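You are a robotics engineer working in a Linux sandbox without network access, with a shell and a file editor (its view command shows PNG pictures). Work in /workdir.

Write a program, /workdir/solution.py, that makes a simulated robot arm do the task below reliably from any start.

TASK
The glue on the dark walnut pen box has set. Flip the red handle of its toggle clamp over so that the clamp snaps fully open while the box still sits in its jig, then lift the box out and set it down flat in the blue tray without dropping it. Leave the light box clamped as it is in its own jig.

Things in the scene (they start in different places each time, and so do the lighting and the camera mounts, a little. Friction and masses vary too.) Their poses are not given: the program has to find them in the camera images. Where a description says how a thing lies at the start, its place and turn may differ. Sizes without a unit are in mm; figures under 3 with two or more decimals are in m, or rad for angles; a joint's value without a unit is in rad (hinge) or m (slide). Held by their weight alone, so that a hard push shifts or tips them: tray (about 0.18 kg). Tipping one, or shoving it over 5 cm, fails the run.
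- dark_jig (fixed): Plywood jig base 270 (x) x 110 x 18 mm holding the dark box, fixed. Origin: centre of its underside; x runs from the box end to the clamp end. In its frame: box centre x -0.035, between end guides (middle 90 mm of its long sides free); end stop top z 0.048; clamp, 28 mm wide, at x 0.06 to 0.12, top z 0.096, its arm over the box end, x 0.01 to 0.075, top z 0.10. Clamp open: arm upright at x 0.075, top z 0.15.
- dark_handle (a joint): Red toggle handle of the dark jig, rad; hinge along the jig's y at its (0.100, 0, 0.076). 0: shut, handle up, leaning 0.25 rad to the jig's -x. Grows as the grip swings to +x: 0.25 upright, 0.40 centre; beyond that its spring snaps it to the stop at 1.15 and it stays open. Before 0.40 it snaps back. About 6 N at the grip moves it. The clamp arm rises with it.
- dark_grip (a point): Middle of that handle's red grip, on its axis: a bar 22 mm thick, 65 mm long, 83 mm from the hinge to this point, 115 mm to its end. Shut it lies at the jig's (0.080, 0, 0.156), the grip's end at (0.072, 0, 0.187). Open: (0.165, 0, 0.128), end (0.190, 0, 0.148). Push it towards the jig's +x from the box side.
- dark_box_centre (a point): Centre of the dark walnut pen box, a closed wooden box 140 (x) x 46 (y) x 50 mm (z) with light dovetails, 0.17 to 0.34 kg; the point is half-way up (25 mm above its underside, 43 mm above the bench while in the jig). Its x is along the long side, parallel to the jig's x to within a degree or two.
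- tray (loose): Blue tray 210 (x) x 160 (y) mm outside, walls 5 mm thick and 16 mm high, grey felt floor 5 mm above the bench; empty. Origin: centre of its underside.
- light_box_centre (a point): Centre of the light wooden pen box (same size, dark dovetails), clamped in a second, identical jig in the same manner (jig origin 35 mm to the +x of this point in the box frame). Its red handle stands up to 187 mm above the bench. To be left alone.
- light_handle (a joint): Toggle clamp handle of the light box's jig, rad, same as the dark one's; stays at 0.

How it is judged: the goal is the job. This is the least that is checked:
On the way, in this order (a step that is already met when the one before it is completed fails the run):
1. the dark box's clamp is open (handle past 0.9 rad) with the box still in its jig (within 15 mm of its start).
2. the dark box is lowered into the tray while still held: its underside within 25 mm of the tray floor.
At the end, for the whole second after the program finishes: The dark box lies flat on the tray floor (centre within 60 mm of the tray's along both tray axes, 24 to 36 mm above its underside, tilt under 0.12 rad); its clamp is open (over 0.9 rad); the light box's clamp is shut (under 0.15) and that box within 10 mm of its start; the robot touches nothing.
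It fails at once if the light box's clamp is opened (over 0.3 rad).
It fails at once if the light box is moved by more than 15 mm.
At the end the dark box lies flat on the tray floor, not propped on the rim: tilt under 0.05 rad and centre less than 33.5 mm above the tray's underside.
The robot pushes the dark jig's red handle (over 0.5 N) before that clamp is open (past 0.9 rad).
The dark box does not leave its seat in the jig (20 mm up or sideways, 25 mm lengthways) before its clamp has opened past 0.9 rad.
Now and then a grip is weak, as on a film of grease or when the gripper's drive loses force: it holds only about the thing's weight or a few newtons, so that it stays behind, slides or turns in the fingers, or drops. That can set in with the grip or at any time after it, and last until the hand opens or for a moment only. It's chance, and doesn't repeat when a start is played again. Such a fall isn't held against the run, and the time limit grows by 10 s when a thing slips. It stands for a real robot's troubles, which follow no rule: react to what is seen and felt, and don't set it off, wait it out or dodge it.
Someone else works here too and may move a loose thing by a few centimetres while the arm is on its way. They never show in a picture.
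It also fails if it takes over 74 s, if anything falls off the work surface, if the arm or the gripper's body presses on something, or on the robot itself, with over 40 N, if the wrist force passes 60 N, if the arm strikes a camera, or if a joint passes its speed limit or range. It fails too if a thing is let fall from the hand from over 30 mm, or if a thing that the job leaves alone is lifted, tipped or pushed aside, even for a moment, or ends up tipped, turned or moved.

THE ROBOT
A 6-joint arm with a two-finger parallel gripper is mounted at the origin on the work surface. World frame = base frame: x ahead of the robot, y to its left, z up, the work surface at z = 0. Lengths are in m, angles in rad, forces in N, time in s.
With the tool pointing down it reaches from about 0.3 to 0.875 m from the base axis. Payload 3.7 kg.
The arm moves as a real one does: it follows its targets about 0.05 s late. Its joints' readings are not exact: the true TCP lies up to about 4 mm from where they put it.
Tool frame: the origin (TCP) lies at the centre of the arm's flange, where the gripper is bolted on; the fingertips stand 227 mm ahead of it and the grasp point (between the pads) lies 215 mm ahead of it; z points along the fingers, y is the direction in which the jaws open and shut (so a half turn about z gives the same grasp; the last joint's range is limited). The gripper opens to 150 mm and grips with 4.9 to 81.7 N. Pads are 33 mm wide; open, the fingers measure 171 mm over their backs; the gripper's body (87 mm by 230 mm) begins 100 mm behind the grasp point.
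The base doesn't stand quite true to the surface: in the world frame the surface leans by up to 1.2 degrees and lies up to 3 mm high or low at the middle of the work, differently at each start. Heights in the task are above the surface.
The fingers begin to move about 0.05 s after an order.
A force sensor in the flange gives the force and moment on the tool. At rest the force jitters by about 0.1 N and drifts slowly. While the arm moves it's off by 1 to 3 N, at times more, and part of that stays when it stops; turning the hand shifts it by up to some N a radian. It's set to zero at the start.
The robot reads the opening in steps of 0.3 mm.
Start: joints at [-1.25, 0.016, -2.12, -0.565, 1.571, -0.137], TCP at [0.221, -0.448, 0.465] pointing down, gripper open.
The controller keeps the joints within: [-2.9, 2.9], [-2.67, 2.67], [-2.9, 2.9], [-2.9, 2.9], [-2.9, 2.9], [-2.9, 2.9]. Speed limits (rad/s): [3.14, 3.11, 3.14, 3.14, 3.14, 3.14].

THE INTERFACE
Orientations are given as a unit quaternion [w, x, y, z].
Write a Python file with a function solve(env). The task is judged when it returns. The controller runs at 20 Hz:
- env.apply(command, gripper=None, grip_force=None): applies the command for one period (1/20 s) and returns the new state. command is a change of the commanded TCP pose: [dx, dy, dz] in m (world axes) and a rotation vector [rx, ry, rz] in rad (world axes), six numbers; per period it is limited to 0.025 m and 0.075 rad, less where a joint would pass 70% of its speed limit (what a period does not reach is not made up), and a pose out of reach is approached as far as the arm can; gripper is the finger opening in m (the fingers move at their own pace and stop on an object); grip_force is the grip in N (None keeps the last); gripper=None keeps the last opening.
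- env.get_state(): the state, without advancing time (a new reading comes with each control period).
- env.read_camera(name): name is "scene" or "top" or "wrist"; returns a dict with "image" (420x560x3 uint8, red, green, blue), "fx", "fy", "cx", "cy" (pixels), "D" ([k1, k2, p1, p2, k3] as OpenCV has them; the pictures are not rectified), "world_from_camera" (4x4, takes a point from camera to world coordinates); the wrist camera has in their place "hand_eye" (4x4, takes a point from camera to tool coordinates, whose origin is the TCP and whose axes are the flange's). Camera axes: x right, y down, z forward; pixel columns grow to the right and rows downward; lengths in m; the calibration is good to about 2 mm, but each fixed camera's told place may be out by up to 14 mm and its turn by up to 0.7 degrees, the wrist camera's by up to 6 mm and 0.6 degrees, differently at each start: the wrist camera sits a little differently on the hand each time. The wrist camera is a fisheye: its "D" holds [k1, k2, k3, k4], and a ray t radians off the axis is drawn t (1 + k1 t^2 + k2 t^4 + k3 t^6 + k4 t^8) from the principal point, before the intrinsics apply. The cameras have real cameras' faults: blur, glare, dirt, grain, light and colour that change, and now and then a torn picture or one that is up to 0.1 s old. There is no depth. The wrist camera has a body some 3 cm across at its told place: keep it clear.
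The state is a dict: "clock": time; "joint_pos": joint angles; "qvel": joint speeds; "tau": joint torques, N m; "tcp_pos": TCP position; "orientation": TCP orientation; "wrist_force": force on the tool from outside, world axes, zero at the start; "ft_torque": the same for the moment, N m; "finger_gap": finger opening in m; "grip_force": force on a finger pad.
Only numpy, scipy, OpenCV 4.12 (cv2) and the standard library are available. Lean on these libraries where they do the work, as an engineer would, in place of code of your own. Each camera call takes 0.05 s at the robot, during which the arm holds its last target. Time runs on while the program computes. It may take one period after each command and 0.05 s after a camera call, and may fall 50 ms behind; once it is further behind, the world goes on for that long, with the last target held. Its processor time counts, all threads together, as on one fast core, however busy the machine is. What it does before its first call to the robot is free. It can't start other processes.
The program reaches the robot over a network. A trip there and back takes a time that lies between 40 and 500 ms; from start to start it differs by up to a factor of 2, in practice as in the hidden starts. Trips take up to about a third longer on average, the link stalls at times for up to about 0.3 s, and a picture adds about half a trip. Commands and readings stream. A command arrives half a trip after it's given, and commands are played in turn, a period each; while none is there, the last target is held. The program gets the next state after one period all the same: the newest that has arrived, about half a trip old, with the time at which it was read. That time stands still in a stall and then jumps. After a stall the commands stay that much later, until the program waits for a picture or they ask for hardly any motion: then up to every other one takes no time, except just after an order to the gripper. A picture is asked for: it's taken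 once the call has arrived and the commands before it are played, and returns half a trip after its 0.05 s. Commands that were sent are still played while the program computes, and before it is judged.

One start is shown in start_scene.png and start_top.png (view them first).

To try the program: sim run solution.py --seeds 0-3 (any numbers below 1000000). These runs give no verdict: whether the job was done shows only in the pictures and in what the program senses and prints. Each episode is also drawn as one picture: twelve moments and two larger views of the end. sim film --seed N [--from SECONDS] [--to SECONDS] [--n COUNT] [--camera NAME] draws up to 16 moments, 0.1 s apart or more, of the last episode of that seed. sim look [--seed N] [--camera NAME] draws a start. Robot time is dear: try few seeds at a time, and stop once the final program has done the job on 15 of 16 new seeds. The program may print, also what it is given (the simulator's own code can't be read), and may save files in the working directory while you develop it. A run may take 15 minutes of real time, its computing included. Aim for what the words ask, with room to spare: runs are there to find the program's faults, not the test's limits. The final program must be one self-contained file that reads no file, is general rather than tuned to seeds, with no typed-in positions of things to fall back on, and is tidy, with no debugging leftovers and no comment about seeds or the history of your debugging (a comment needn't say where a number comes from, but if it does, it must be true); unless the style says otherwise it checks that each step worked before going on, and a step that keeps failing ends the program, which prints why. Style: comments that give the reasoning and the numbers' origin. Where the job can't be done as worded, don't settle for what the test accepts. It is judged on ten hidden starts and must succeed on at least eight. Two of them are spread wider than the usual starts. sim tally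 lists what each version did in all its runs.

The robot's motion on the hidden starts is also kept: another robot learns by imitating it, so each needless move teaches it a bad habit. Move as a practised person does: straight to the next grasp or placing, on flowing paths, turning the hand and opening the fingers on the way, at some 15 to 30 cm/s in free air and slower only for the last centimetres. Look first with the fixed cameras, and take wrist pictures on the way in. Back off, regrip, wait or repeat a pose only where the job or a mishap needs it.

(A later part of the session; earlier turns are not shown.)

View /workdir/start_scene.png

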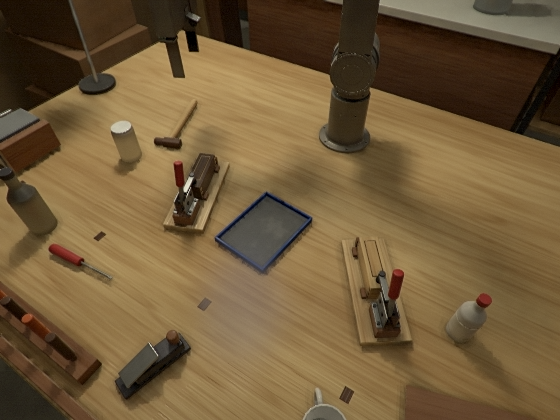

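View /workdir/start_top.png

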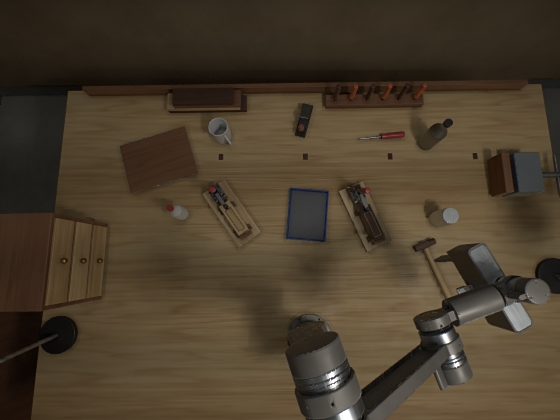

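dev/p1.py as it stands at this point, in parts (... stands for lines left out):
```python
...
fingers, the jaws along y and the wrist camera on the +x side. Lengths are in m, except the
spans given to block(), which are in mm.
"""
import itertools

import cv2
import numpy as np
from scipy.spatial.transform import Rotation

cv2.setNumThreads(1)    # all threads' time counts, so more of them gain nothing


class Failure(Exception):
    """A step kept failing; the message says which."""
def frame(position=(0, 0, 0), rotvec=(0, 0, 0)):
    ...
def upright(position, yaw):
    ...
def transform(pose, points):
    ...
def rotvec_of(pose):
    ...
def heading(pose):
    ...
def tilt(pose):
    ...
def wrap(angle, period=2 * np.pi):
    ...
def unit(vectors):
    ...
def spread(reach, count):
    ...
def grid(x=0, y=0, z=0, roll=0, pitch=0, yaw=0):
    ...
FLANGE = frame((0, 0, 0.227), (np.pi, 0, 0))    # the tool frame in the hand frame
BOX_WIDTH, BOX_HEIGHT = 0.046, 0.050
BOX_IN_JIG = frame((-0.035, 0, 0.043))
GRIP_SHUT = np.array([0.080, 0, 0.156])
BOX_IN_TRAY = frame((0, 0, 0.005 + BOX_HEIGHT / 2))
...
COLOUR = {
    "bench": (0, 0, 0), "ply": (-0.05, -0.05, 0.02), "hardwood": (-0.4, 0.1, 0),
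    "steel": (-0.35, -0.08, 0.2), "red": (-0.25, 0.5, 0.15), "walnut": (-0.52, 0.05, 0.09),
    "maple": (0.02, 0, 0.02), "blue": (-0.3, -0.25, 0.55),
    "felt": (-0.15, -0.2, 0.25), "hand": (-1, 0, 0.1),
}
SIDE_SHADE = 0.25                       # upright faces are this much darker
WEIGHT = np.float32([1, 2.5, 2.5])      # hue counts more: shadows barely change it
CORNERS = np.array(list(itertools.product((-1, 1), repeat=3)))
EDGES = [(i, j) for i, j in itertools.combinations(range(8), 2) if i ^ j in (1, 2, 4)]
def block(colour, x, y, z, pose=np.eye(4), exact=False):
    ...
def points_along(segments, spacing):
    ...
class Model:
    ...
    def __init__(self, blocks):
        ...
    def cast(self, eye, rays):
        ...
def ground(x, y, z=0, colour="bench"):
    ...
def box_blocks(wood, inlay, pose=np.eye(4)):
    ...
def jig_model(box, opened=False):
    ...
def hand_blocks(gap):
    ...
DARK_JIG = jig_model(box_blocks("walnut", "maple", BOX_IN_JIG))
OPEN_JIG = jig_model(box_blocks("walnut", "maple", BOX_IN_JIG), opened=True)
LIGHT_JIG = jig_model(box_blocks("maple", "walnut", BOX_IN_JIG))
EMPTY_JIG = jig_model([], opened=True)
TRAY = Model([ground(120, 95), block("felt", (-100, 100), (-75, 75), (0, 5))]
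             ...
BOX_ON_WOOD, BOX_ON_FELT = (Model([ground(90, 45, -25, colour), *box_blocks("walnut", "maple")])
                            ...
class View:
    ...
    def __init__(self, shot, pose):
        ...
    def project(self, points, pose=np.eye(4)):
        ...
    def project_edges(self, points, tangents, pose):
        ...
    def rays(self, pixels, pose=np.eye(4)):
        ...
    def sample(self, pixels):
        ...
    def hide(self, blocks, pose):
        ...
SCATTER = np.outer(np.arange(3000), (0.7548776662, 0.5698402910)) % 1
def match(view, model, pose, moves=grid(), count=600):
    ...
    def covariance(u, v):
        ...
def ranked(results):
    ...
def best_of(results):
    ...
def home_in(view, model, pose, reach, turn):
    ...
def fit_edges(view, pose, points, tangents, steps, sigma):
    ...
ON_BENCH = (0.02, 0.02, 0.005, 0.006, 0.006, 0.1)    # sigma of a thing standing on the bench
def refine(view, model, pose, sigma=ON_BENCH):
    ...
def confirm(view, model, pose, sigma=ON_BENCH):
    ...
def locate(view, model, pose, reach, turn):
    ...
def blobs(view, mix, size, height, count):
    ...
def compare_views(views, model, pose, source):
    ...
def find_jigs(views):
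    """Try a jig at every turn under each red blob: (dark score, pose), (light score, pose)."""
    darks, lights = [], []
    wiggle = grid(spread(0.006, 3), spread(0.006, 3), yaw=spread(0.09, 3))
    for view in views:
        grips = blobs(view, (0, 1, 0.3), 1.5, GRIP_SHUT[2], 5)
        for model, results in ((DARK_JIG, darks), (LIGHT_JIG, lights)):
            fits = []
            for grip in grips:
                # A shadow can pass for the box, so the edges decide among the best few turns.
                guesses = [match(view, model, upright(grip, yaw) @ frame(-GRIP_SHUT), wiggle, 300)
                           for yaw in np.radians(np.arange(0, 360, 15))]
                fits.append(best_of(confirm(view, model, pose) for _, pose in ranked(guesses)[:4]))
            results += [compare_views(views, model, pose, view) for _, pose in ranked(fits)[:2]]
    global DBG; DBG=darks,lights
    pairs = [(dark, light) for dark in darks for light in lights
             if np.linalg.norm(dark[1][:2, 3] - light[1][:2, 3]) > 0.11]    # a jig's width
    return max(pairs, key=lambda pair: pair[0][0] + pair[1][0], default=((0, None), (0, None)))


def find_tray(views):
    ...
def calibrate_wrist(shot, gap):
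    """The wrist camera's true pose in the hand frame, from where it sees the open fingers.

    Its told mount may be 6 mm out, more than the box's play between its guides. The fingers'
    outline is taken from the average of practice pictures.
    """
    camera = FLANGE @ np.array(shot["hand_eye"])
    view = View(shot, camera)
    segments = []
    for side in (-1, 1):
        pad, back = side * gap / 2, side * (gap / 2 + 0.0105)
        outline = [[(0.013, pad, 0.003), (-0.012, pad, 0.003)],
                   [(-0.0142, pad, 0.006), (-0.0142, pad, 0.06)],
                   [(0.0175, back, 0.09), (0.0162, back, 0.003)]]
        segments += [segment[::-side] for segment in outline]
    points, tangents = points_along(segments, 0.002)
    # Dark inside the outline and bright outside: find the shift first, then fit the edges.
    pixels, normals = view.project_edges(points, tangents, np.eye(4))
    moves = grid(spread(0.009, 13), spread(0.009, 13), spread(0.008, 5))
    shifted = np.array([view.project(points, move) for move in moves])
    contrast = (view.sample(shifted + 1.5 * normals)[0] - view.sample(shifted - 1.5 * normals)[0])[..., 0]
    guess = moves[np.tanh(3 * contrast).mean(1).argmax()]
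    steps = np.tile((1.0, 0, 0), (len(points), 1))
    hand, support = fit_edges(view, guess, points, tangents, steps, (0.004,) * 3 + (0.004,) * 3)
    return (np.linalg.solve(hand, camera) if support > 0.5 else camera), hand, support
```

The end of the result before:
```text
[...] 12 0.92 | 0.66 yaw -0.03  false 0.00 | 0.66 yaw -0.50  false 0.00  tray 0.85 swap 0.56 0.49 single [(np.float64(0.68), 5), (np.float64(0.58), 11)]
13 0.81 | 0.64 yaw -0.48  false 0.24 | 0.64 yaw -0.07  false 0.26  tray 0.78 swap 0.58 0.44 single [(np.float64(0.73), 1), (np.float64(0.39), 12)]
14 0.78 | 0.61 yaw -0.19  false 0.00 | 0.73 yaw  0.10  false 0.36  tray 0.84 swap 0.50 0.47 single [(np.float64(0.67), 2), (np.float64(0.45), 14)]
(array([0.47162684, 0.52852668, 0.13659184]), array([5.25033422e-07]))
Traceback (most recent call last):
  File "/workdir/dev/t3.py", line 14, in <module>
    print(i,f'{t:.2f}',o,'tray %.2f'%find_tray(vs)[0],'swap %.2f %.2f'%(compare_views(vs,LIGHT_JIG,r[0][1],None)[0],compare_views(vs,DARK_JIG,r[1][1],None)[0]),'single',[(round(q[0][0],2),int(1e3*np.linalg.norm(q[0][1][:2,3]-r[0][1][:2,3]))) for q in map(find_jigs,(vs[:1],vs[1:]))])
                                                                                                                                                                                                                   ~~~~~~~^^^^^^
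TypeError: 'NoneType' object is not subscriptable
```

```bash
cd /workdir; sed -i 's/return (np.linalg.solve(hand, camera) if support > 0.5 else camera), hand, support/return np.linalg.solve(hand, camera) if support > 0.6 else None/; /global DBG/d; s/ranked(fits)\[:2\]/ranked(fits)[:3]/' dev/p1.py
cat > dev/p2.py <<'E'


# ---------------------------------------------------------------- motion

PERIOD = 0.05
FREE_SPEED = 0.28       # m/s in free air
ACCELERATION = 0.7      # m/s2; adds under a tenth to the load on the grip
TURN_RADIUS = 0.25      # m of path that one radian of turning counts for


def route(start, vias, goal, turning=(0, 1)):
    """Closely spaced poses from start to goal, rounding the corners at the `vias`.

    Each via is (point, distance before and after it at which the rounding sets in). The hand
    turns over the share `turning` of the way.
    """
    corners = [start[:3, 3], *(np.asarray(point) for point, _ in vias), goal[:3, 3]]
    points, t = [corners[0]], np.linspace(0, 1, 20)[:, None]
    for i, (_, radius) in enumerate(vias, 1):
        corner = corners[i]
        legs = [points[-1] - corner, (corners[i + 1] - corner) / (1 if i == len(vias) else 2)]
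        enter, leave = (corner + unit(leg) * min(radius, np.linalg.norm(leg)) for leg in legs)
        points += list((1 - t) ** 2 * enter + 2 * t * (1 - t) * corner + t ** 2 * leave)
    points = np.array([*points, corners[-1]])
    along = np.r_[0, np.cumsum(np.linalg.norm(np.diff(points, axis=0), axis=1) + 1e-9)]
    share = np.linspace(0, 1, 200)
    poses = np.tile(np.eye(4), (len(share), 1, 1))
    poses[:, :3, 3] = make_interp_spline(along / along[-1], points, k=1)(share)
    u = np.clip((share - turning[0]) / (turning[1] - turning[0]), 0, 1)
    ends = Rotation.from_matrix([start[:3, :3], goal[:3, :3]])
    poses[:, :3, :3] = Slerp([0, 1], ends)(u * u * (3 - 2 * u))[:].as_matrix()
    return poses


def timed(poses, speed, ending):
    """The route as one pose per period, from rest to rest.

    `ending` is (distance, speed) for a slower last stretch.
    """
    turns = Rotation.from_matrix(poses[:, :3, :3])
    moves = np.diff(poses[:, :3, 3], axis=0)
    lengths = np.hypot(np.linalg.norm(moves, axis=1), TURN_RADIUS * (turns[1:] * turns[:-1].inv()).magnitude())
    along = np.r_[0, np.cumsum(lengths + 1e-9)]
    curvature = gaussian_filter1d(np.linalg.norm(np.diff(unit(moves), axis=0), axis=1), 3) / np.diff(along)[1:]
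    limit = np.r_[0, np.minimum(speed, np.sqrt(ACCELERATION / (curvature + 1e-9))), 0]
    limit = np.where(along[-1] - along < ending[0], np.minimum(limit, ending[1]), limit)
    # The fastest speed at each point from which every other point's limit can still be kept.
    speeds = np.sqrt((limit ** 2 + 2 * ACCELERATION * np.abs(along[:, None] - along)).min(1))
    times = np.r_[0, np.cumsum(2 * np.diff(along) / (speeds[1:] + speeds[:-1]))]
    ticks = np.linspace(0, times[-1], int(np.ceil(times[-1] / PERIOD)) + 1)[1:]
    reached = np.minimum(np.interp(ticks, times, along), along[-1])
    steps = np.tile(np.eye(4), (len(ticks), 1, 1))
    steps[:, :3, 3] = make_interp_spline(along, poses[:, :3, 3], k=1)(reached)
    steps[:, :3, :3] = Slerp(along, turns)(reached).as_matrix()
    return steps


def clearance(poses, blocks, obstacles):
    """The least distance from obstacle points to the blocks, as these move through `poses`."""
    least = np.inf
    for b in blocks:
        placed = poses @ b["pose"]
        local = (obstacles - placed[:, None, :3, 3]) @ placed[:, :3, :3]
        least = min(least, np.linalg.norm(np.maximum(np.abs(local) - b["half"], 0), axis=2).min())
    return least


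class Arm:
    """The robot, in terms of the hand frame."""

    def __init__(self, env):
        self.env = env
        self.state = env.get_state()
        self.target = self.measured()
        self.camera = None      # the wrist camera's pose in the hand frame

    def measured(self):
        turn = Rotation.from_quat(np.roll(self.state["orientation"], -1))
        return frame(self.state["tcp_pos"], turn.as_rotvec()) @ np.linalg.inv(FLANGE)

    @property
    def gap(self):
        return self.state["finger_gap"]

    @property
    def force(self):
        return np.array(self.state["wrist_force"])

    def step(self, pose=None, gap=None, grip=None):
        """One period towards `pose`, or at rest."""
        pose = self.target if pose is None else pose
        old, new = self.target @ FLANGE, pose @ FLANGE
        command = np.r_[new[:3, 3] - old[:3, 3], rotvec_of(new @ np.linalg.inv(old))]
        self.state = self.env.apply(command, gripper=gap, grip_force=grip)
        self.target = pose

    def follow(self, poses, speed=FREE_SPEED, ending=(0, 0), gap=None, until=None):
        """Move along a route. Returns False if `until()` cut the move short."""
        for pose in timed(poses, speed, ending):
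            clock, move = self.state["clock"], pose[:3, 3] - self.target[:3, 3]
            self.step(pose, gap)
            gap = None
            if until is None:
                continue
            # While the link stalls nothing can be felt, so don't press on near the end.
            near = np.linalg.norm(poses[-1, :3, 3] - pose[:3, 3]) < ending[0]
            for _ in range(8):
                if not near or self.state["clock"] > clock:
                    break
                self.step()
            if until():
                self.brake(move)
                return False
        return True

    def brake(self, move):
        """Come to rest from `move` per period, losing 0.1 m/s each period."""
        while np.linalg.norm(move) > 0.005:
            move = move - 0.005 * unit(move)
            self.step(frame(move) @ self.target)

    def move(self, goal, vias=(), turning=(0, 1), **options):
        return self.follow(route(self.target, vias, goal, turning), **options)

    def bump(self, newtons):
        """A test for the wrist force having changed by more than `newtons` from now."""
        start = self.force
        return lambda: np.linalg.norm(self.force - start) > newtons

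    def fixed_views(self):
        shots = [self.env.read_camera(name) for name in ("scene", "top")]
        return [View(shot, shot["world_from_camera"]) for shot in shots]

    def calibrate(self):
        for _ in range(2):
            shot = self.env.read_camera("wrist")
            self.camera = calibrate_wrist(shot, self.gap)
            if self.camera is not None:
                return
        print("the fingers don't show in the wrist picture: using the camera's told mount")
        self.camera = FLANGE @ np.array(shot["hand_eye"])

    def look(self):
        """A wrist view, with the fingers and the gripper's body masked out."""
        self.step()     # the arm lags its target by a period
        shot = self.env.read_camera("wrist")
        self.state = self.env.get_state()
        hand = self.measured()
        view = View(shot, hand @ self.camera)
        # The body tapers; this slab has its outline as the camera sees it.
        view.hide(hand_blocks(self.gap)[:2] + [block("hand", (-40, 16), (-130, 130), (110, 115))], hand)
        return view


# ---------------------------------------------------------------- the job

SURE = 0.48             # score from which a fit is believed
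GRIP_FORCE = 25         # N; over seven times the heaviest box's weight
OPEN_GAP = 0.085        # 20 mm of room each side of the box
PUSH_GAP = 0.008        # nearly shut: the two fingers make a face 29 mm wide
GRASP = frame((0, 0, -0.007))   # the hand in the box's frame: pads on its upper 32 mm
SAFE_HEIGHT = 0.22      # fingertips 33 mm above the red handles


class Job:
    def __init__(self, env):
        self.arm = Arm(env)
        self.jig = self.light_jig = self.tray = None

    def run(self):
        self.survey()
        self.open_clamp()
        box = self.jig @ BOX_IN_JIG
        self.pick(box, self.arm.target[2, 3] + 0.008)
        self.carry()
        self.set_down()

    def survey(self):
        self.arm.calibrate()
        for _ in range(3):
            views = self.arm.fixed_views()
            scores, poses = zip(*find_jigs(views), find_tray(views))
            print('survey',scores)
            if min(scores) > 0.4:
                self.jig, self.light_jig, self.tray = poses
                return
        raise Failure("the fixed cameras don't show both jigs and the tray")

    def in_jig(self, x, z):
        return upright(transform(self.jig, (x, 0, z)), heading(self.jig))

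    def open_clamp(self):
        arm = self.arm
        arm.move(self.in_jig(-0.07, SAFE_HEIGHT), gap=PUSH_GAP)
        view = arm.look()
        score, pose = locate(view, DARK_JIG, self.jig, 0.035, 0.1)
        print('jig',score,pose[:3,3],pose[:3,3]-self.jig[:3,3],rotvec_of(pose),locate(view, LIGHT_JIG, pose, 0.003, 0.01)[0])
        self.jig = pose
        score, pose = locate(view, LIGHT_JIG, self.light_jig, 0.03, 0.05)
        print('light',score,pose[:3,3]-self.light_jig[:3,3])
        if score > SURE: self.light_jig = pose
        arm.move(self.in_jig(0.108, 0.166), [(self.in_jig(0.0, 0.166)[:3, 3], 0.05)], ending=(0.07, 0.09), until=arm.bump(30))
        view = arm.look()
        print('open?',[match(view, m, self.jig, count=1500)[0] for m in (OPEN_JIG, DARK_JIG)])

    def pick(self, box, height):
        arm = self.arm
        goal = upright((box @ GRASP)[:3, 3], heading(box))
        print('down',arm.move(goal, [((*goal[:2, 3], height), 0.09)], gap=OPEN_GAP, ending=(0.02, 0.08), until=arm.bump(15)))
        arm.step(gap=0.02, grip=GRIP_FORCE)
        for _ in range(20):
            arm.step()
            if arm.state["grip_force"] > 0.6 * GRIP_FORCE: break
        self.held = np.linalg.solve(arm.target, box)

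    def carry(self):
        arm = self.arm
        yaw = heading(arm.target) + wrap(heading(self.tray) - heading(arm.target), np.pi)
        goal = upright((*self.tray[:2, 3], 0.1), yaw)
        a=arm.target[:3,3]
        ok=arm.move(goal, [((*a[:2], 0.235), 0.06),((*goal[:2,3],0.235),0.06)], turning=(0.25,0.85), until=lambda: arm.gap < 0.04)
        print('carried',ok)

    def set_down(self):
        arm = self.arm
        view = arm.look()
        print('held',confirm(view, BOX_ON_FELT, arm.measured() @ self.held, (.005,.002,.005,.005,.1,.01))[0])
        view.hide(box_blocks("walnut", "maple")[:1], arm.measured() @ self.held)
        score, pose = locate(view, TRAY, self.tray, 0.06, 0.2)
        print('tray',score,pose[:3,3],pose[:3,3]-self.tray[:3,3],rotvec_of(pose))
        self.tray = pose
        yaw = heading(arm.target) + wrap(heading(self.tray) - heading(arm.target), np.pi)
        goal = upright((self.tray @ BOX_IN_TRAY)[:3, 3], yaw) @ np.linalg.inv(self.held)
        f=arm.force[2]
        ok=arm.move(frame((0, 0, -0.006)) @ goal, [(goal[:3, 3] + (0, 0, 0.04), 0.02)], turning=(0,.6), ending=(0.014, 0.02), until=lambda: arm.force[2]-f>4)
        print('touch',not ok,arm.target[2,3]-goal[2,3])
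        arm.step(gap=OPEN_GAP)
        for _ in range(20):
            arm.step()
            if arm.gap > 0.056: break
        arm.move(frame((0, 0, 0.11)) @ arm.target)
        view = arm.look()
        score, box = locate(view, BOX_ON_FELT, goal @ self.held, 0.01, 0.05)
        rel=np.linalg.solve(self.tray,box)
        print('final',score,rel[:3,3],rotvec_of(rel))
        arm.fixed_views()


def solve(env):
    try:
        Job(env).run()
    except Failure as reason:
        print("giving up:", reason)
E
sed -i 's/^from scipy.spatial.transform import Rotation/from scipy.interpolate import make_interp_spline\nfrom scipy.ndimage import gaussian_filter1d\nfrom scipy.spatial.transform import Rotation, Slerp/' dev/p1.py
cat > dev/rec.py <<'E'

_solve=solve
def solve(env):
    import pickle
    np.set_printoptions(precision=4,suppress=True,linewidth=200)
    class E:
        log=[];pics=[]
        def get_state(s):
            st=env.get_state()
            if s.pics and len(s.pics[-1])==4: s.pics[-1].append(st)
            return st
        def apply(s,c,gripper=None,grip_force=None):
            st=env.apply(c,gripper=gripper,grip_force=grip_force); s.log.append((np.array(c),gripper,st)); return st
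        def read_camera(s,n):
            c=env.read_camera(n); s.pics.append([n,c,env.get_state(),len(s.log)]); return c
    e=E()
    try: _solve(e)
    finally:
        key='%05d'%(abs(np.array(e.pics[1][1]['world_from_camera'])[1,3])*1e6%1e5)
        print('log',key); pickle.dump((e.log,e.pics),open(f'dev/log{key}.pkl','wb'))
E
cat dev/p1.py dev/p2.py > dev/sol.py; cat dev/sol.py dev/rec.py > dev/run.py; sim run dev/run.py --seeds 0-1
```

```text
seed 0: ran (16.67 s, 1.35 s of it while the program computed)
  peaks (forces smoothed over 0.04 s; joint_speed as a share of its limit): {'wrist_N': 28.36, 'joint_speed': 0.3}
  printed:
    survey (np.float64(0.6810130139739455), np.float64(0.6789168829848655), np.float64(0.794387452329116))
    jig 0.718774221480464 [0.5977 0.1524 0.0082] [ 0.0064  0.0014 -0.0038] [ 0.      0.0003 -0.6432] 0.49834470175347234
    light 0.5766281568226003 [0.0041 0.0031 0.0001]
    open? [0.8672490119934082, 0.3436332643032074]
    down True
    carried True
    held 0.7526650353083535
    tray 0.8823335077425446 [ 0.443  -0.3485  0.0005] [0.0156 0.0071 0.009 ] [-0.0004 -0.0008 -0.2028]
    touch True -0.002508578562624191
    final 0.7290227548281352 [-0.0009 -0.0018  0.0267] [ 0.0001 -0.0003  0.0001]
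    log 51143
seed 1: ran (15.77 s, 1.34 s of it while the program computed)
  peaks (forces smoothed over 0.04 s; joint_speed as a share of its limit): {'wrist_N': 16.52, 'joint_speed': 0.36}
  printed:
    survey (np.float64(0.6965069030876239), np.float64(0.7316701142560869), np.float64(0.8189060464828849))
    jig 0.6722436283839034 [ 0.5235  0.0712 -0.0005] [ 0.0042 -0.0093  0.005 ] [ 0.0001 -0.0004  0.7787] 0.5038144410825243
    light 0.38857152295983544 [ 0.0057 -0.0171 -0.001 ]
    open? [0.8386945128440857, 0.29052895307540894]
    down True
    carried True
    held 0.7506331363336636
    tray 0.8507602747450483 [ 0.582  -0.1778  0.0013] [ 0.0057 -0.0025  0.0153] [0.0003 0.0027 0.0134]
    touch True -0.0054496168602984445
    final 0.6996625002225241 [ 0.0019 -0.0008  0.0296] [-0.0005 -0.0033 -0.0016]
    log 41983
seed 0 drawn, picture: /workdir/pics/film_21_0.png
seed 1 drawn, picture: /workdir/pics/film_21_1.png
2 run
```

View /workdir/pics/film_21_0.png

```bash
cd /workdir; cat > dev/show.py <<'E'
import sys,pickle,cv2,numpy as np
np.set_printoptions(precision=4,suppress=True,linewidth=200)
log,pics=pickle.load(open(f'dev/log{sys.argv[1]}.pkl','rb'))
a,b=map(float,sys.argv[2:4])
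at={p[3] for p in pics}
for i,(c,g,s) in enumerate(log):
    if a<=s['clock']<=b: print('PIC'*(i in at),'%.2f'%s['clock'],'v%.2f'%(np.linalg.norm(c[:3])*20),(s['tcp_pos']-[0,0,.227]).round(4),g or '','gap %.4f g%.1f'%(s['finger_gap'],s['grip_force']),s['wrist_force'].round(1))
ims=[p[1]['image'][...,::-1] for p in pics[3:]]
ims+=[ims[0]*0]*(-len(ims)%3)
cv2.imwrite('dev/a.png',np.vstack([np.hstack(ims[k:k+3]) for k in range(0,len(ims),3)]))
E
python3 dev/show.py 51143 5 15
```

View /workdir/dev/a.png

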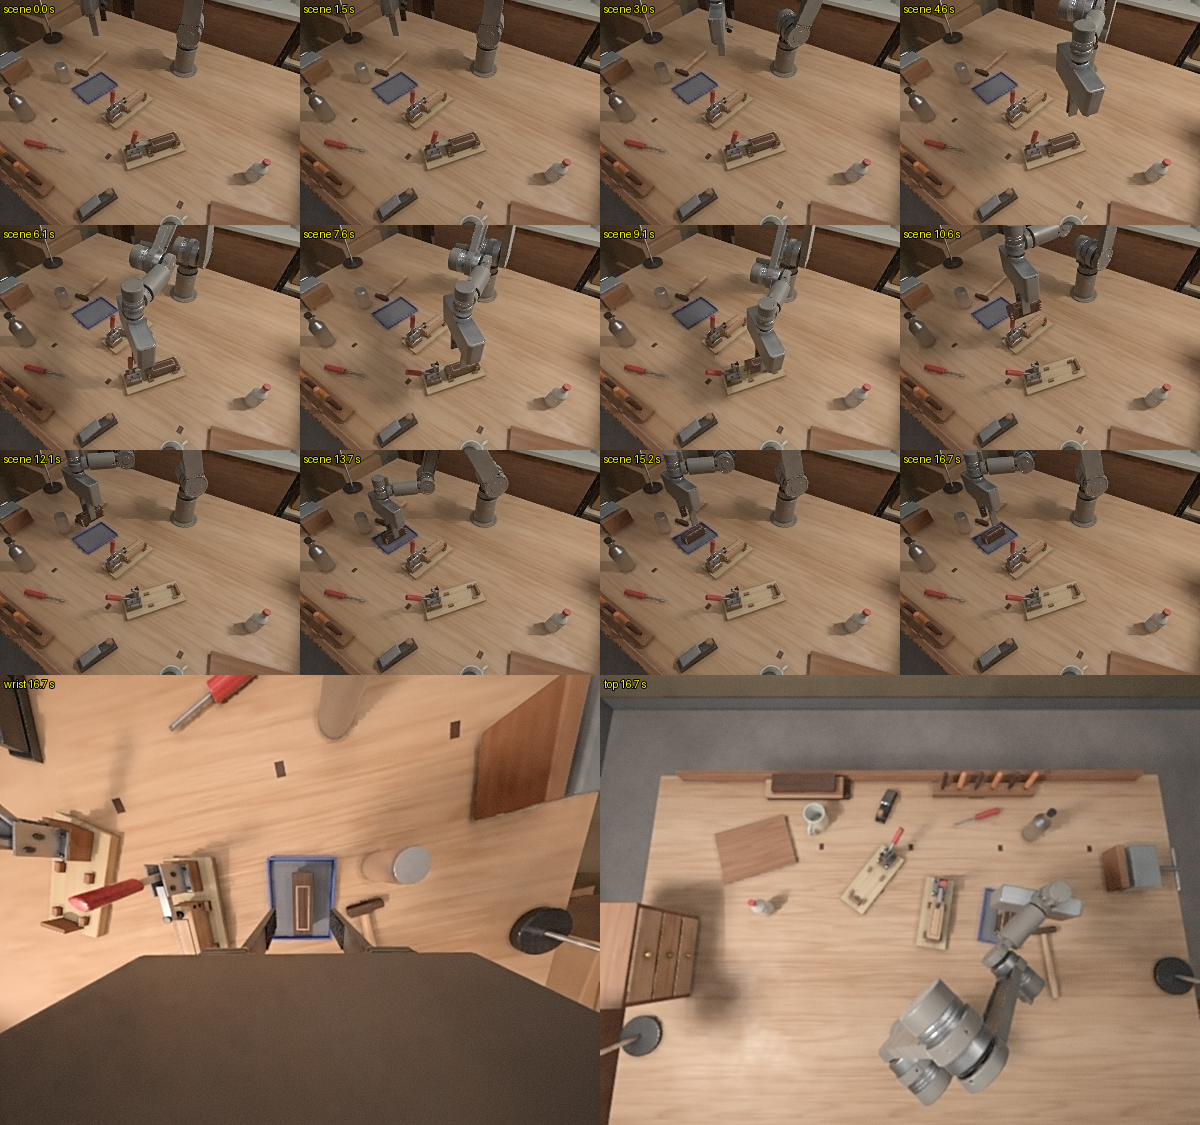

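```text
 5.02 v0.05 [0.535  0.1932 0.2329]  gap 0.0079 g0.0 [-4.6 -0.2 -0.5]
 5.07 v0.09 [0.5353 0.1928 0.2326]  gap 0.0079 g0.0 [-4.6 -0.2 -0.3]
 5.12 v0.12 [0.5366 0.192  0.2315]  gap 0.0079 g0.0 [-5.6  0.3  0. ]
 5.17 v0.16 [0.5391 0.1905 0.2296]  gap 0.0079 g0.0 [-5.3 -1.2  0.2]
 5.22 v0.19 [0.5425 0.1883 0.2266]  gap 0.0079 g0.0 [-4.2 -0.   1.1]
 5.27 v0.23 [0.5473 0.1852 0.2223]  gap 0.0079 g0.0 [-4.2 -0.3  0.7]
 5.32 v0.26 [0.5533 0.1814 0.2167]  gap 0.0079 g0.0 [-4.4  0.5 -1.2]
 5.37 v0.28 [0.5603 0.1767 0.21  ]  gap 0.0079 g0.0 [-5.1  0.7  0.9]
 5.42 v0.28 [0.5686 0.1712 0.2023]  gap 0.0079 g0.0 [-5.6  0.9 -0.9]
 5.47 v0.25 [0.5779 0.1648 0.1942]  gap 0.0079 g0.0 [-5.3  0.9 -0.1]
 5.52 v0.21 [0.5881 0.1578 0.1866]  gap 0.0079 g0.0 [-4.9 -1.   0.5]
 5.57 v0.18 [0.5983 0.1506 0.1805]  gap 0.0079 g0.0 [-4.2 -0.9 -0.5]
 5.62 v0.15 [0.6076 0.1438 0.1764]  gap 0.0079 g0.0 [-4.3  0.  -0.8]
 5.67 v0.11 [0.6156 0.138  0.1743]  gap 0.0079 g0.0 [-2.  -0.3 -0.1]
 5.72 v0.09 [0.6223 0.1332 0.1736]  gap 0.0079 g0.0 [-2.4 -1.1 -0.2]
 5.77 v0.09 [0.6273 0.1296 0.1736]  gap 0.0079 g0.0 [-3.6 -0.3 -0.5]
 5.82 v0.09 [0.631  0.1269 0.1739]  gap 0.0079 g0.0 [-4.1  0.1 -0.4]
 5.87 v0.09 [0.634  0.1247 0.1743]  gap 0.0079 g3.6 [-9.8  3.5  1.4]
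 5.92 v0.09 [0.637  0.1228 0.1747]  gap 0.0079 g5.4 [-15.4   0.9  10.2]
 5.97 v0.09 [0.6403 0.1204 0.1754]  gap 0.0079 g4.6 [-13.6   1.1   8.5]
 6.02 v0.09 [0.6438 0.1178 0.176 ]  gap 0.0079 g4.1 [-13.3   1.3   7.3]
 6.07 v0.09 [0.6475 0.1152 0.1763]  gap 0.0079 g3.4 [-10.9   1.8   6.4]
 6.12 v0.09 [0.6511 0.1125 0.1764]  gap 0.0079 g2.7 [-9.8  1.5  4.8]
 6.17 v0.09 [0.6548 0.1098 0.1763]  gap 0.0079 g2.2 [-8.4  1.4  4.7]
 6.22 v0.09 [0.6584 0.1071 0.1762]  gap 0.0079 g2.0 [-7.6  0.1  4.1]
 6.27 v0.09 [0.6621 0.1044 0.176 ]  gap 0.0079 g1.4 [-7.2  0.9  1.9]
 6.32 v0.09 [0.6658 0.1015 0.1758]  gap 0.0079 g0.9 [-6.   1.2  2.3]
 6.37 v0.09 [0.6695 0.0987 0.1754]  gap 0.0079 g0.3 [-4.3  0.6  0.1]
 6.42 v0.08 [0.6732 0.0957 0.175 ]  gap 0.0079 g0.0 [-5.4  0.2 -0.7]
 6.47 v0.05 [0.6768 0.0929 0.1747]  gap 0.0079 g0.0 [-5.   0.1 -0.3]
 6.52 v0.02 [0.6803 0.0901 0.1745]  gap 0.0079 g0.0 [-4.5 -0.5 -0.8]
 6.57 v0.00 [0.6831 0.088  0.1746]  gap 0.0079 g0.0 [-4.2 -0.7 -0.8]
PIC 6.78 v0.02 [0.6847 0.0866 0.1741] 0.085 gap 0.0079 g0.0 [-4.5  0.5 -0.5]
 6.83 v0.05 [0.6846 0.0866 0.174 ]  gap 0.0079 g0.0 [-4.   0.4 -0.4]
 6.88 v0.09 [0.684  0.0871 0.174 ]  gap 0.0101 g0.0 [-3.7  0.3 -0. ]
 6.92 v0.12 [0.6823 0.0883 0.1739]  gap 0.0165 g0.0 [-3.6 -0.1  0. ]
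 6.97 v0.15 [0.6793 0.0905 0.1741]  gap 0.0244 g0.0 [-3.1 -0.5  0. ]
 7.03 v0.19 [0.6747 0.094  0.1745]  gap 0.0329 g0.0 [-2.7 -1.8 -0.9]
 7.08 v0.22 [0.6687 0.0986 0.175 ]  gap 0.0418 g0.0 [-2.8 -0.5  0.4]
 7.12 v0.26 [0.6613 0.1041 0.1756]  gap 0.0503 g0.0 [-3.4 -0.2  1. ]
 7.17 v0.28 [0.6526 0.1106 0.1762]  gap 0.0592 g0.0 [-3.3 -0.1 -0.2]
 7.22 v0.27 [0.6426 0.1181 0.1769]  gap 0.0680 g0.0 [-2.8 -0.8 -0.5]
 7.28 v0.25 [0.6316 0.1264 0.1775]  gap 0.0769 g0.0 [-3.4 -1.  -0.6]
 7.33 v0.23 [0.6203 0.1349 0.1772]  gap 0.0823 g0.0 [-3.5  0.3  0.1]
 7.38 v0.21 [0.6098 0.1428 0.1754]  gap 0.0839 g0.0 [-3.9  0.5  0.7]
 7.42 v0.20 [0.6009 0.1495 0.1721]  gap 0.0848 g0.0 [-5.8  1.8 -0.2]
 7.47 v0.20 [0.594  0.1547 0.1677]  gap 0.0848 g0.0 [-3.9  0.4  0.4]
 7.53 v0.21 [0.5879 0.1594 0.1624]  gap 0.0851 g0.0 [-3.5  0.6  0.7]
 7.58 v0.23 [0.5823 0.1635 0.1559]  gap 0.0851 g0.0 [-3.7  0.5 -0.3]
 7.62 v0.26 [0.5775 0.167  0.1477]  gap 0.0851 g0.0 [-4.6  0.6 -0.4]
 7.67 v0.26 [0.5738 0.1699 0.1378]  gap 0.0851 g0.0 [-5.6  0.5  0.5]
 7.72 v0.23 [0.571  0.172  0.1262]  gap 0.0851 g0.0 [-5.   1.1 -0.2]
 7.78 v0.20 [0.5692 0.1733 0.1129]  gap 0.0851 g0.0 [-4.5  1.3  0.3]
 7.83 v0.16 [0.5684 0.1738 0.0993]  gap 0.0851 g0.0 [-4.3  1.  -1.1]
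 7.88 v0.13 [0.5682 0.1738 0.0872]  gap 0.0851 g0.0 [-3.9  0.8 -0.5]
 7.92 v0.09 [0.5683 0.1739 0.0775]  gap 0.0851 g0.0 [-4.1  0.6 -1. ]
 7.97 v0.08 [0.5685 0.1739 0.0701]  gap 0.0851 g0.0 [-4.3 -0.4 -0.9]
 8.03 v0.08 [0.5686 0.1739 0.0647]  gap 0.0851 g0.0 [-4.   0.3 -1.2]
 8.07 v0.08 [0.5688 0.174  0.061 ]  gap 0.0851 g0.0 [-3.6  0.8 -0.7]
 8.12 v0.08 [0.5691 0.174  0.0581]  gap 0.0851 g0.0 [-4.4  0.3  0.5]
 8.18 v0.05 [0.5693 0.174  0.0549]  gap 0.0851 g0.0 [-4.3  0.3  0.4]
 8.22 v0.02 [0.5694 0.174  0.0513]  gap 0.0851 g0.0 [-4.5  0.3  1. ]
 8.28 v0.00 [0.5694 0.1739 0.0475] 0.02 gap 0.0851 g0.0 [-3.8  0.2 -0.1]
 8.32 v0.00 [0.5694 0.1737 0.0449]  gap 0.0851 g0.0 [-4.1 -1.1  0.1]
 8.38 v0.00 [0.5693 0.1735 0.0439]  gap 0.0839 g0.0 [-4.  -0.6 -0.8]
 8.43 v0.00 [0.5694 0.1735 0.0441]  gap 0.0778 g0.0 [-4.2 -0.4  0.1]
 8.47 v0.00 [0.5694 0.1734 0.0441]  gap 0.0701 g0.0 [-4.  -0.3  0.2]
 8.53 v0.00 [0.5695 0.1733 0.0442]  gap 0.0616 g0.0 [-4.1 -0.1  0.1]
 8.57 v0.00 [0.5695 0.1733 0.0444]  gap 0.0528 g0.0 [-3.9 -0.1 -0. ]
 8.62 v0.00 [0.5695 0.1732 0.0444]  gap 0.0461 g24.9 [-3.6 -0.9 -1.2]
 8.68 v0.04 [0.5695 0.1732 0.0444]  gap 0.0461 g24.9 [-4.1 -0.1 -2. ]
 8.72 v0.04 [0.5695 0.1732 0.0445]  gap 0.0461 g24.9 [-3.8  0.  -2.4]
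 8.78 v0.08 [0.5694 0.1732 0.0451]  gap 0.0461 g24.9 [-3.1 -0.1 -3. ]
 8.82 v0.12 [0.5693 0.1731 0.0466]  gap 0.0461 g24.9 [-4.   0.4 -3.9]
 8.88 v0.15 [0.5693 0.1731 0.0495]  gap 0.0461 g24.9 [-4.   0.2 -4.6]
 8.93 v0.19 [0.5693 0.1731 0.0543]  gap 0.0461 g24.9 [-4.2 -0.2 -3.5]
 8.97 v0.22 [0.5693 0.1731 0.0613]  gap 0.0461 g24.9 [-3.6 -1.2 -3.1]
 9.03 v0.26 [0.5693 0.1731 0.0702]  gap 0.0461 g24.9 [-4.2 -0.6 -3.4]
 9.07 v0.28 [0.5693 0.1731 0.0809]  gap 0.0461 g24.9 [-4.  -0.7 -3.4]
 9.12 v0.28 [0.5693 0.1731 0.0932]  gap 0.0461 g24.9 [-3.7  0.1 -2.9]
 9.18 v0.28 [0.5693 0.1731 0.1071]  gap 0.0461 g24.9 [-4.  -0.1 -3.1]
 9.22 v0.28 [0.5693 0.1731 0.1219]  gap 0.0461 g24.9 [-4.9 -0.3 -3.4]
 9.28 v0.28 [0.5694 0.1731 0.1367]  gap 0.0461 g24.9 [-3.7  0.  -2. ]
 9.32 v0.27 [0.5693 0.1731 0.1511]  gap 0.0461 g24.9 [-3.2  0.3 -2.9]
 9.38 v0.24 [0.5693 0.1731 0.1652]  gap 0.0461 g24.9 [-4.2 -0.3 -2.5]
 9.43 v0.21 [0.5692 0.173  0.179 ]  gap 0.0461 g24.9 [-4.5  0.7 -1.6]
 9.45 v0.19 [0.5691 0.1727 0.1858]  gap 0.0461 g24.9 [-3.4  0.5 -1.5]
 9.53 v0.18 [0.5685 0.1702 0.2039]  gap 0.0461 g24.9 [-4.7 -0.1 -1.5]
 9.57 v0.18 [0.5682 0.1685 0.2115]  gap 0.0461 g24.9 [-3.8 -0.5  1.8]
 9.62 v0.19 [0.5679 0.1672 0.2125]  gap 0.0461 g24.9 [-1.3  2.  -2.5]
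 9.68 v0.21 [0.5665 0.1634 0.2137]  gap 0.0461 g24.9 [-3.8  0.1 -4.5]
 9.72 v0.24 [0.565  0.1578 0.219 ]  gap 0.0461 g24.9 [-3.8  0.6 -4.1]
 9.78 v0.27 [0.5633 0.1506 0.2258]  gap 0.0461 g24.9 [-3.6  0.7 -2.6]
 9.82 v0.28 [0.5614 0.1421 0.2317]  gap 0.0461 g24.9 [-2.8  1.2 -1.5]
 9.88 v0.28 [0.5588 0.132  0.2354]  gap 0.0461 g24.9 [-3.7  1.  -1. ]
 9.93 v0.28 [0.5556 0.1202 0.2369]  gap 0.0461 g24.9 [-3.2  1.5 -1.5]
 9.97 v0.27 [0.5519 0.107  0.2364]  gap 0.0461 g24.9 [-5.3  1.1 -2.4]
 10.03 v0.27 [0.548  0.0933 0.2355]  gap 0.0461 g24.9 [-4.4  2.2 -4.4]
 10.07 v0.27 [0.5443 0.0797 0.2349]  gap 0.0461 g24.9 [-4.1  1.5 -3.3]
 10.12 v0.27 [0.5407 0.0662 0.2347]  gap 0.0461 g24.9 [-3.3  1.4 -3.3]
 10.18 v0.27 [0.5371 0.0529 0.2347]  gap 0.0461 g24.9 [-4.4  0.5 -2.8]
 10.22 v0.27 [0.5336 0.0397 0.2348]  gap 0.0461 g24.9 [-5.3  0.9 -2.4]
 10.28 v0.27 [0.5301 0.0266 0.2349]  gap 0.0461 g24.9 [-5.  -0.8 -2.5]
 10.32 v0.27 [0.5266 0.0136 0.2349]  gap 0.0461 g24.9 [-3.8  0.4 -2.3]
 10.38 v0.27 [0.5231 0.0005 0.2349]  gap 0.0461 g24.9 [-4.3  0.3 -3.2]
 10.43 v0.27 [ 0.5196 -0.0124  0.2349]  gap 0.0461 g24.9 [-4.1  0.5 -2.3]
 10.47 v0.26 [ 0.5161 -0.0253  0.235 ]  gap 0.0461 g24.9 [-4.   0.6 -2.1]
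 10.53 v0.26 [ 0.5127 -0.0381  0.235 ]  gap 0.0461 g24.9 [-5.1 -0.7 -1.9]
 10.57 v0.26 [ 0.5092 -0.0509  0.235 ]  gap 0.0461 g24.9 [-5.1 -0.4 -1.9]
 10.62 v0.26 [ 0.5058 -0.0637  0.235 ]  gap 0.0461 g24.9 [-4.1 -0.9 -2.1]
 10.68 v0.26 [ 0.5023 -0.0765  0.235 ]  gap 0.0461 g24.9 [-5.1 -0.6 -1.6]
 10.72 v0.26 [ 0.4989 -0.0892  0.235 ]  gap 0.0461 g24.9 [-4.6 -0.4 -2.2]
 10.78 v0.26 [ 0.4955 -0.102   0.235 ]  gap 0.0461 g24.9 [-6.5 -1.2 -1.6]
 10.82 v0.27 [ 0.492  -0.1147  0.235 ]  gap 0.0461 g24.9 [-5.9 -1.6 -2.6]
 10.88 v0.27 [ 0.4886 -0.1275  0.235 ]  gap 0.0461 g24.9 [-6.2 -0.9 -2.9]
 10.93 v0.27 [ 0.4851 -0.1402  0.235 ]  gap 0.0461 g24.9 [-5.7 -1.7 -3.3]
 10.97 v0.27 [ 0.4813 -0.1528  0.2351]  gap 0.0461 g24.9 [-5.7 -1.1 -2.4]
 11.03 v0.27 [ 0.4776 -0.1655  0.2352]  gap 0.0461 g24.9 [-5.7 -1.5 -1.9]
 11.07 v0.27 [ 0.4741 -0.1782  0.2353]  gap 0.0461 g24.9 [-6.5 -0.5 -3.9]
 11.12 v0.27 [ 0.4706 -0.1911  0.2355]  gap 0.0461 g24.9 [-6.7 -1.1 -2.1]
 11.18 v0.27 [ 0.4672 -0.204   0.2356]  gap 0.0461 g24.9 [-7.4 -0.5 -2.5]
 11.22 v0.27 [ 0.4637 -0.2169  0.2357]  gap 0.0461 g24.9 [-6.2 -0.5 -2.3]
 11.28 v0.27 [ 0.4603 -0.23    0.2358]  gap 0.0461 g24.9 [-7.5 -1.  -2.4]
 11.32 v0.28 [ 0.4568 -0.243   0.2359]  gap 0.0461 g24.9 [-8.1 -1.8 -3. ]
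 11.38 v0.27 [ 0.4533 -0.2562  0.2359]  gap 0.0461 g24.9 [-6.4 -1.6 -2.2]
 11.43 v0.24 [ 0.4497 -0.2693  0.2359]  gap 0.0461 g24.9 [-6.3 -2.5 -4.5]
 11.47 v0.21 [ 0.4462 -0.2826  0.2359]  gap 0.0461 g24.9 [-6.3 -1.  -4.7]
 11.53 v0.19 [ 0.4426 -0.2958  0.2359]  gap 0.0461 g24.9 [-7.1 -1.1 -3. ]
 11.57 v0.18 [ 0.4392 -0.3085  0.2354]  gap 0.0461 g24.9 [-6.5 -1.9 -1.5]
 11.62 v0.18 [ 0.4362 -0.3197  0.2337]  gap 0.0461 g24.9 [-7.6 -2.6 -1.2]
 11.68 v0.19 [ 0.4337 -0.3292  0.2307]  gap 0.0461 g24.9 [-7.  -3.3 -1.1]
 11.72 v0.21 [ 0.4316 -0.3371  0.2262]  gap 0.0461 g24.9 [-6.6 -2.6 -1. ]
 11.78 v0.24 [ 0.4301 -0.3436  0.2205]  gap 0.0461 g24.9 [-6.6 -2.3 -1.1]
 11.82 v0.27 [ 0.4289 -0.3487  0.2132]  gap 0.0461 g24.9 [-7.6 -2.6 -1. ]
 11.88 v0.28 [ 0.4279 -0.3526  0.2045]  gap 0.0461 g24.9 [-7.  -2.9 -1.2]
 11.93 v0.26 [ 0.4272 -0.3551  0.1942]  gap 0.0461 g24.9 [-6.2 -2.9 -0.7]
 11.97 v0.22 [ 0.4269 -0.3563  0.1822]  gap 0.0461 g24.9 [-6.9 -3.3 -1.4]
 12.03 v0.19 [ 0.4269 -0.3564  0.1684]  gap 0.0461 g24.9 [-6.4 -2.5 -2.2]
 12.07 v0.15 [ 0.4267 -0.3562  0.1538]  gap 0.0461 g24.9 [-6.4 -1.1 -2.5]
 12.12 v0.12 [ 0.4265 -0.356   0.1399]  gap 0.0461 g24.9 [-6.3 -2.1 -3.7]
 12.18 v0.08 [ 0.4264 -0.3559  0.1279]  gap 0.0461 g24.9 [-7.  -1.4 -4.6]
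 12.22 v0.04 [ 0.4264 -0.3559  0.1183]  gap 0.0461 g24.9 [-6.9 -1.3 -2.7]
 12.28 v0.04 [ 0.4265 -0.356   0.1109]  gap 0.0461 g24.9 [-7.8 -0.4 -3.2]
 12.32 v0.00 [ 0.4265 -0.356   0.1053]  gap 0.0461 g24.9 [-7.3 -0.6 -2.9]
PIC 12.67 v0.02 [ 0.4272 -0.3559  0.1006]  gap 0.0461 g24.9 [-6.7 -1.5 -2.5]
 12.72 v0.05 [ 0.4273 -0.3559  0.1007]  gap 0.0461 g24.9 [-6.7 -1.3 -2.8]
 12.77 v0.08 [ 0.4275 -0.3557  0.101 ]  gap 0.0461 g24.9 [-6.9 -0.9 -2. ]
 12.82 v0.12 [ 0.4282 -0.3555  0.1006]  gap 0.0461 g24.9 [-7.3 -1.5 -1.7]
 12.87 v0.15 [ 0.4297 -0.3551  0.0984]  gap 0.0461 g24.9 [-7.7 -2.3 -0.8]
 12.92 v0.18 [ 0.4319 -0.3543  0.0939]  gap 0.0461 g24.9 [-7.6 -2.8 -1.3]
 12.97 v0.21 [ 0.4345 -0.3531  0.0873]  gap 0.0461 g24.9 [-6.8 -2.1 -0.3]
 13.02 v0.19 [ 0.4376 -0.3516  0.0791]  gap 0.0461 g24.9 [-6.4 -3.  -2.3]
 13.07 v0.15 [ 0.4406 -0.3502  0.0695]  gap 0.0461 g24.9 [-5.7 -0.8 -1.1]
 13.12 v0.12 [ 0.4427 -0.3491  0.0588]  gap 0.0461 g24.9 [-6.9 -0.9 -2. ]
 13.17 v0.09 [ 0.4435 -0.3485  0.0487]  gap 0.0461 g24.9 [-7.5 -1.5 -2.6]
 13.22 v0.05 [ 0.4435 -0.3482  0.0406]  gap 0.0461 g24.9 [-6.9 -1.9 -3.4]
 13.27 v0.02 [ 0.4434 -0.3481  0.0349]  gap 0.0461 g24.9 [-7.7 -1.8 -3.8]
 13.32 v0.02 [ 0.4433 -0.348   0.0314]  gap 0.0461 g24.9 [-7.4 -2.  -2.9]
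 13.37 v0.02 [ 0.4434 -0.3481  0.03  ]  gap 0.0461 g24.9 [-7.6 -1.4 -2.7]
 13.42 v0.02 [ 0.4435 -0.3482  0.03  ]  gap 0.0461 g24.9 [-7.8 -0.9 -2. ]
 13.47 v0.02 [ 0.4436 -0.3483  0.0303]  gap 0.0461 g24.9 [-8.1 -1.1 -1.9]
 13.52 v0.02 [ 0.4436 -0.3484  0.0302]  gap 0.0461 g24.9 [-7.8 -0.7 -1.6]
 13.57 v0.02 [ 0.4436 -0.3485  0.0295]  gap 0.0461 g24.9 [-7.7 -1.3 -2.1]
 13.62 v0.02 [ 0.4434 -0.3485  0.0283]  gap 0.0461 g24.9 [-7.1 -1.6 -2.5]
 13.67 v0.02 [ 0.4433 -0.3485  0.027 ]  gap 0.0461 g24.9 [-6.8 -1.7 -2.4]
 13.72 v0.02 [ 0.4432 -0.3486  0.0257]  gap 0.0461 g24.9 [-6.9 -1.5 -2.4]
 13.77 v0.02 [ 0.4433 -0.3487  0.0255]  gap 0.0461 g24.9 [-9.4  1.7 13.3]
 13.82 v0.00 [ 0.4434 -0.3489  0.0255] 0.085 gap 0.0461 g24.9 [-12.    2.6  22.6]
 13.87 v0.00 [ 0.4435 -0.3491  0.0255]  gap 0.0461 g25.0 [-14.2   4.2  30. ]
 13.92 v0.00 [ 0.4435 -0.349   0.0248]  gap 0.0473 g0.0 [-8.7 -1.5 -1.7]
 13.97 v0.00 [ 0.4433 -0.3489  0.0236]  gap 0.0531 g0.0 [-7.9 -1.2  0. ]
 14.02 v0.00 [ 0.4432 -0.3488  0.0229]  gap 0.0610 g0.0 [-7.  -1.3 -0. ]
 14.07 v0.02 [ 0.4432 -0.3488  0.0225]  gap 0.0695 g0.0 [-7.1 -1.  -0. ]
 14.12 v0.05 [ 0.4431 -0.3488  0.0223]  gap 0.0781 g0.0 [-6.9 -1.6  0.1]
 14.17 v0.09 [ 0.4431 -0.3487  0.022 ]  gap 0.0827 g0.0 [-6.9 -1.3  0.1]
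 14.22 v0.12 [ 0.4429 -0.3486  0.0224]  gap 0.0842 g0.0 [-6.9 -1.9 -1.1]
 14.27 v0.15 [ 0.4426 -0.3483  0.0248]  gap 0.0848 g0.0 [-7.4 -2.2 -1.8]
 14.32 v0.19 [ 0.4424 -0.3482  0.0297]  gap 0.0848 g0.0 [-7.2 -1.6 -1.1]
 14.37 v0.22 [ 0.4424 -0.3481  0.0368]  gap 0.0851 g0.0 [-7.1 -1.6 -1.4]
 14.42 v0.26 [ 0.4424 -0.3482  0.0458]  gap 0.0851 g0.0 [-6.5 -1.7 -1.5]
 14.47 v0.26 [ 0.4424 -0.3482  0.0564]  gap 0.0851 g0.0 [-6.3 -1.6 -0.6]
 14.52 v0.22 [ 0.4424 -0.3482  0.0686]  gap 0.0851 g0.0 [-6.7 -0.9 -1. ]
 14.57 v0.19 [ 0.4425 -0.3482  0.0823]  gap 0.0851 g0.0 [-6.9 -2.2 -0.3]
 14.62 v0.15 [ 0.4426 -0.3484  0.0958]  gap 0.0851 g0.0 [-7.3 -2.  -0.1]
 14.67 v0.12 [ 0.4427 -0.3485  0.1077]  gap 0.0851 g0.0 [-6.9 -1.2  1. ]
 14.72 v0.09 [ 0.4427 -0.3485  0.1169]  gap 0.0851 g0.0 [-7.2 -2.   0.5]
 14.77 v0.05 [ 0.4427 -0.3485  0.1238]  gap 0.0851 g0.0 [-6.6 -0.9  1.2]
 14.82 v0.02 [ 0.4427 -0.3485  0.1287]  gap 0.0851 g0.0 [-7.2 -1.7  0.4]
 14.87 v0.00 [ 0.4427 -0.3485  0.1318]  gap 0.0851 g0.0 [-7.2 -2.  -0.2]
```

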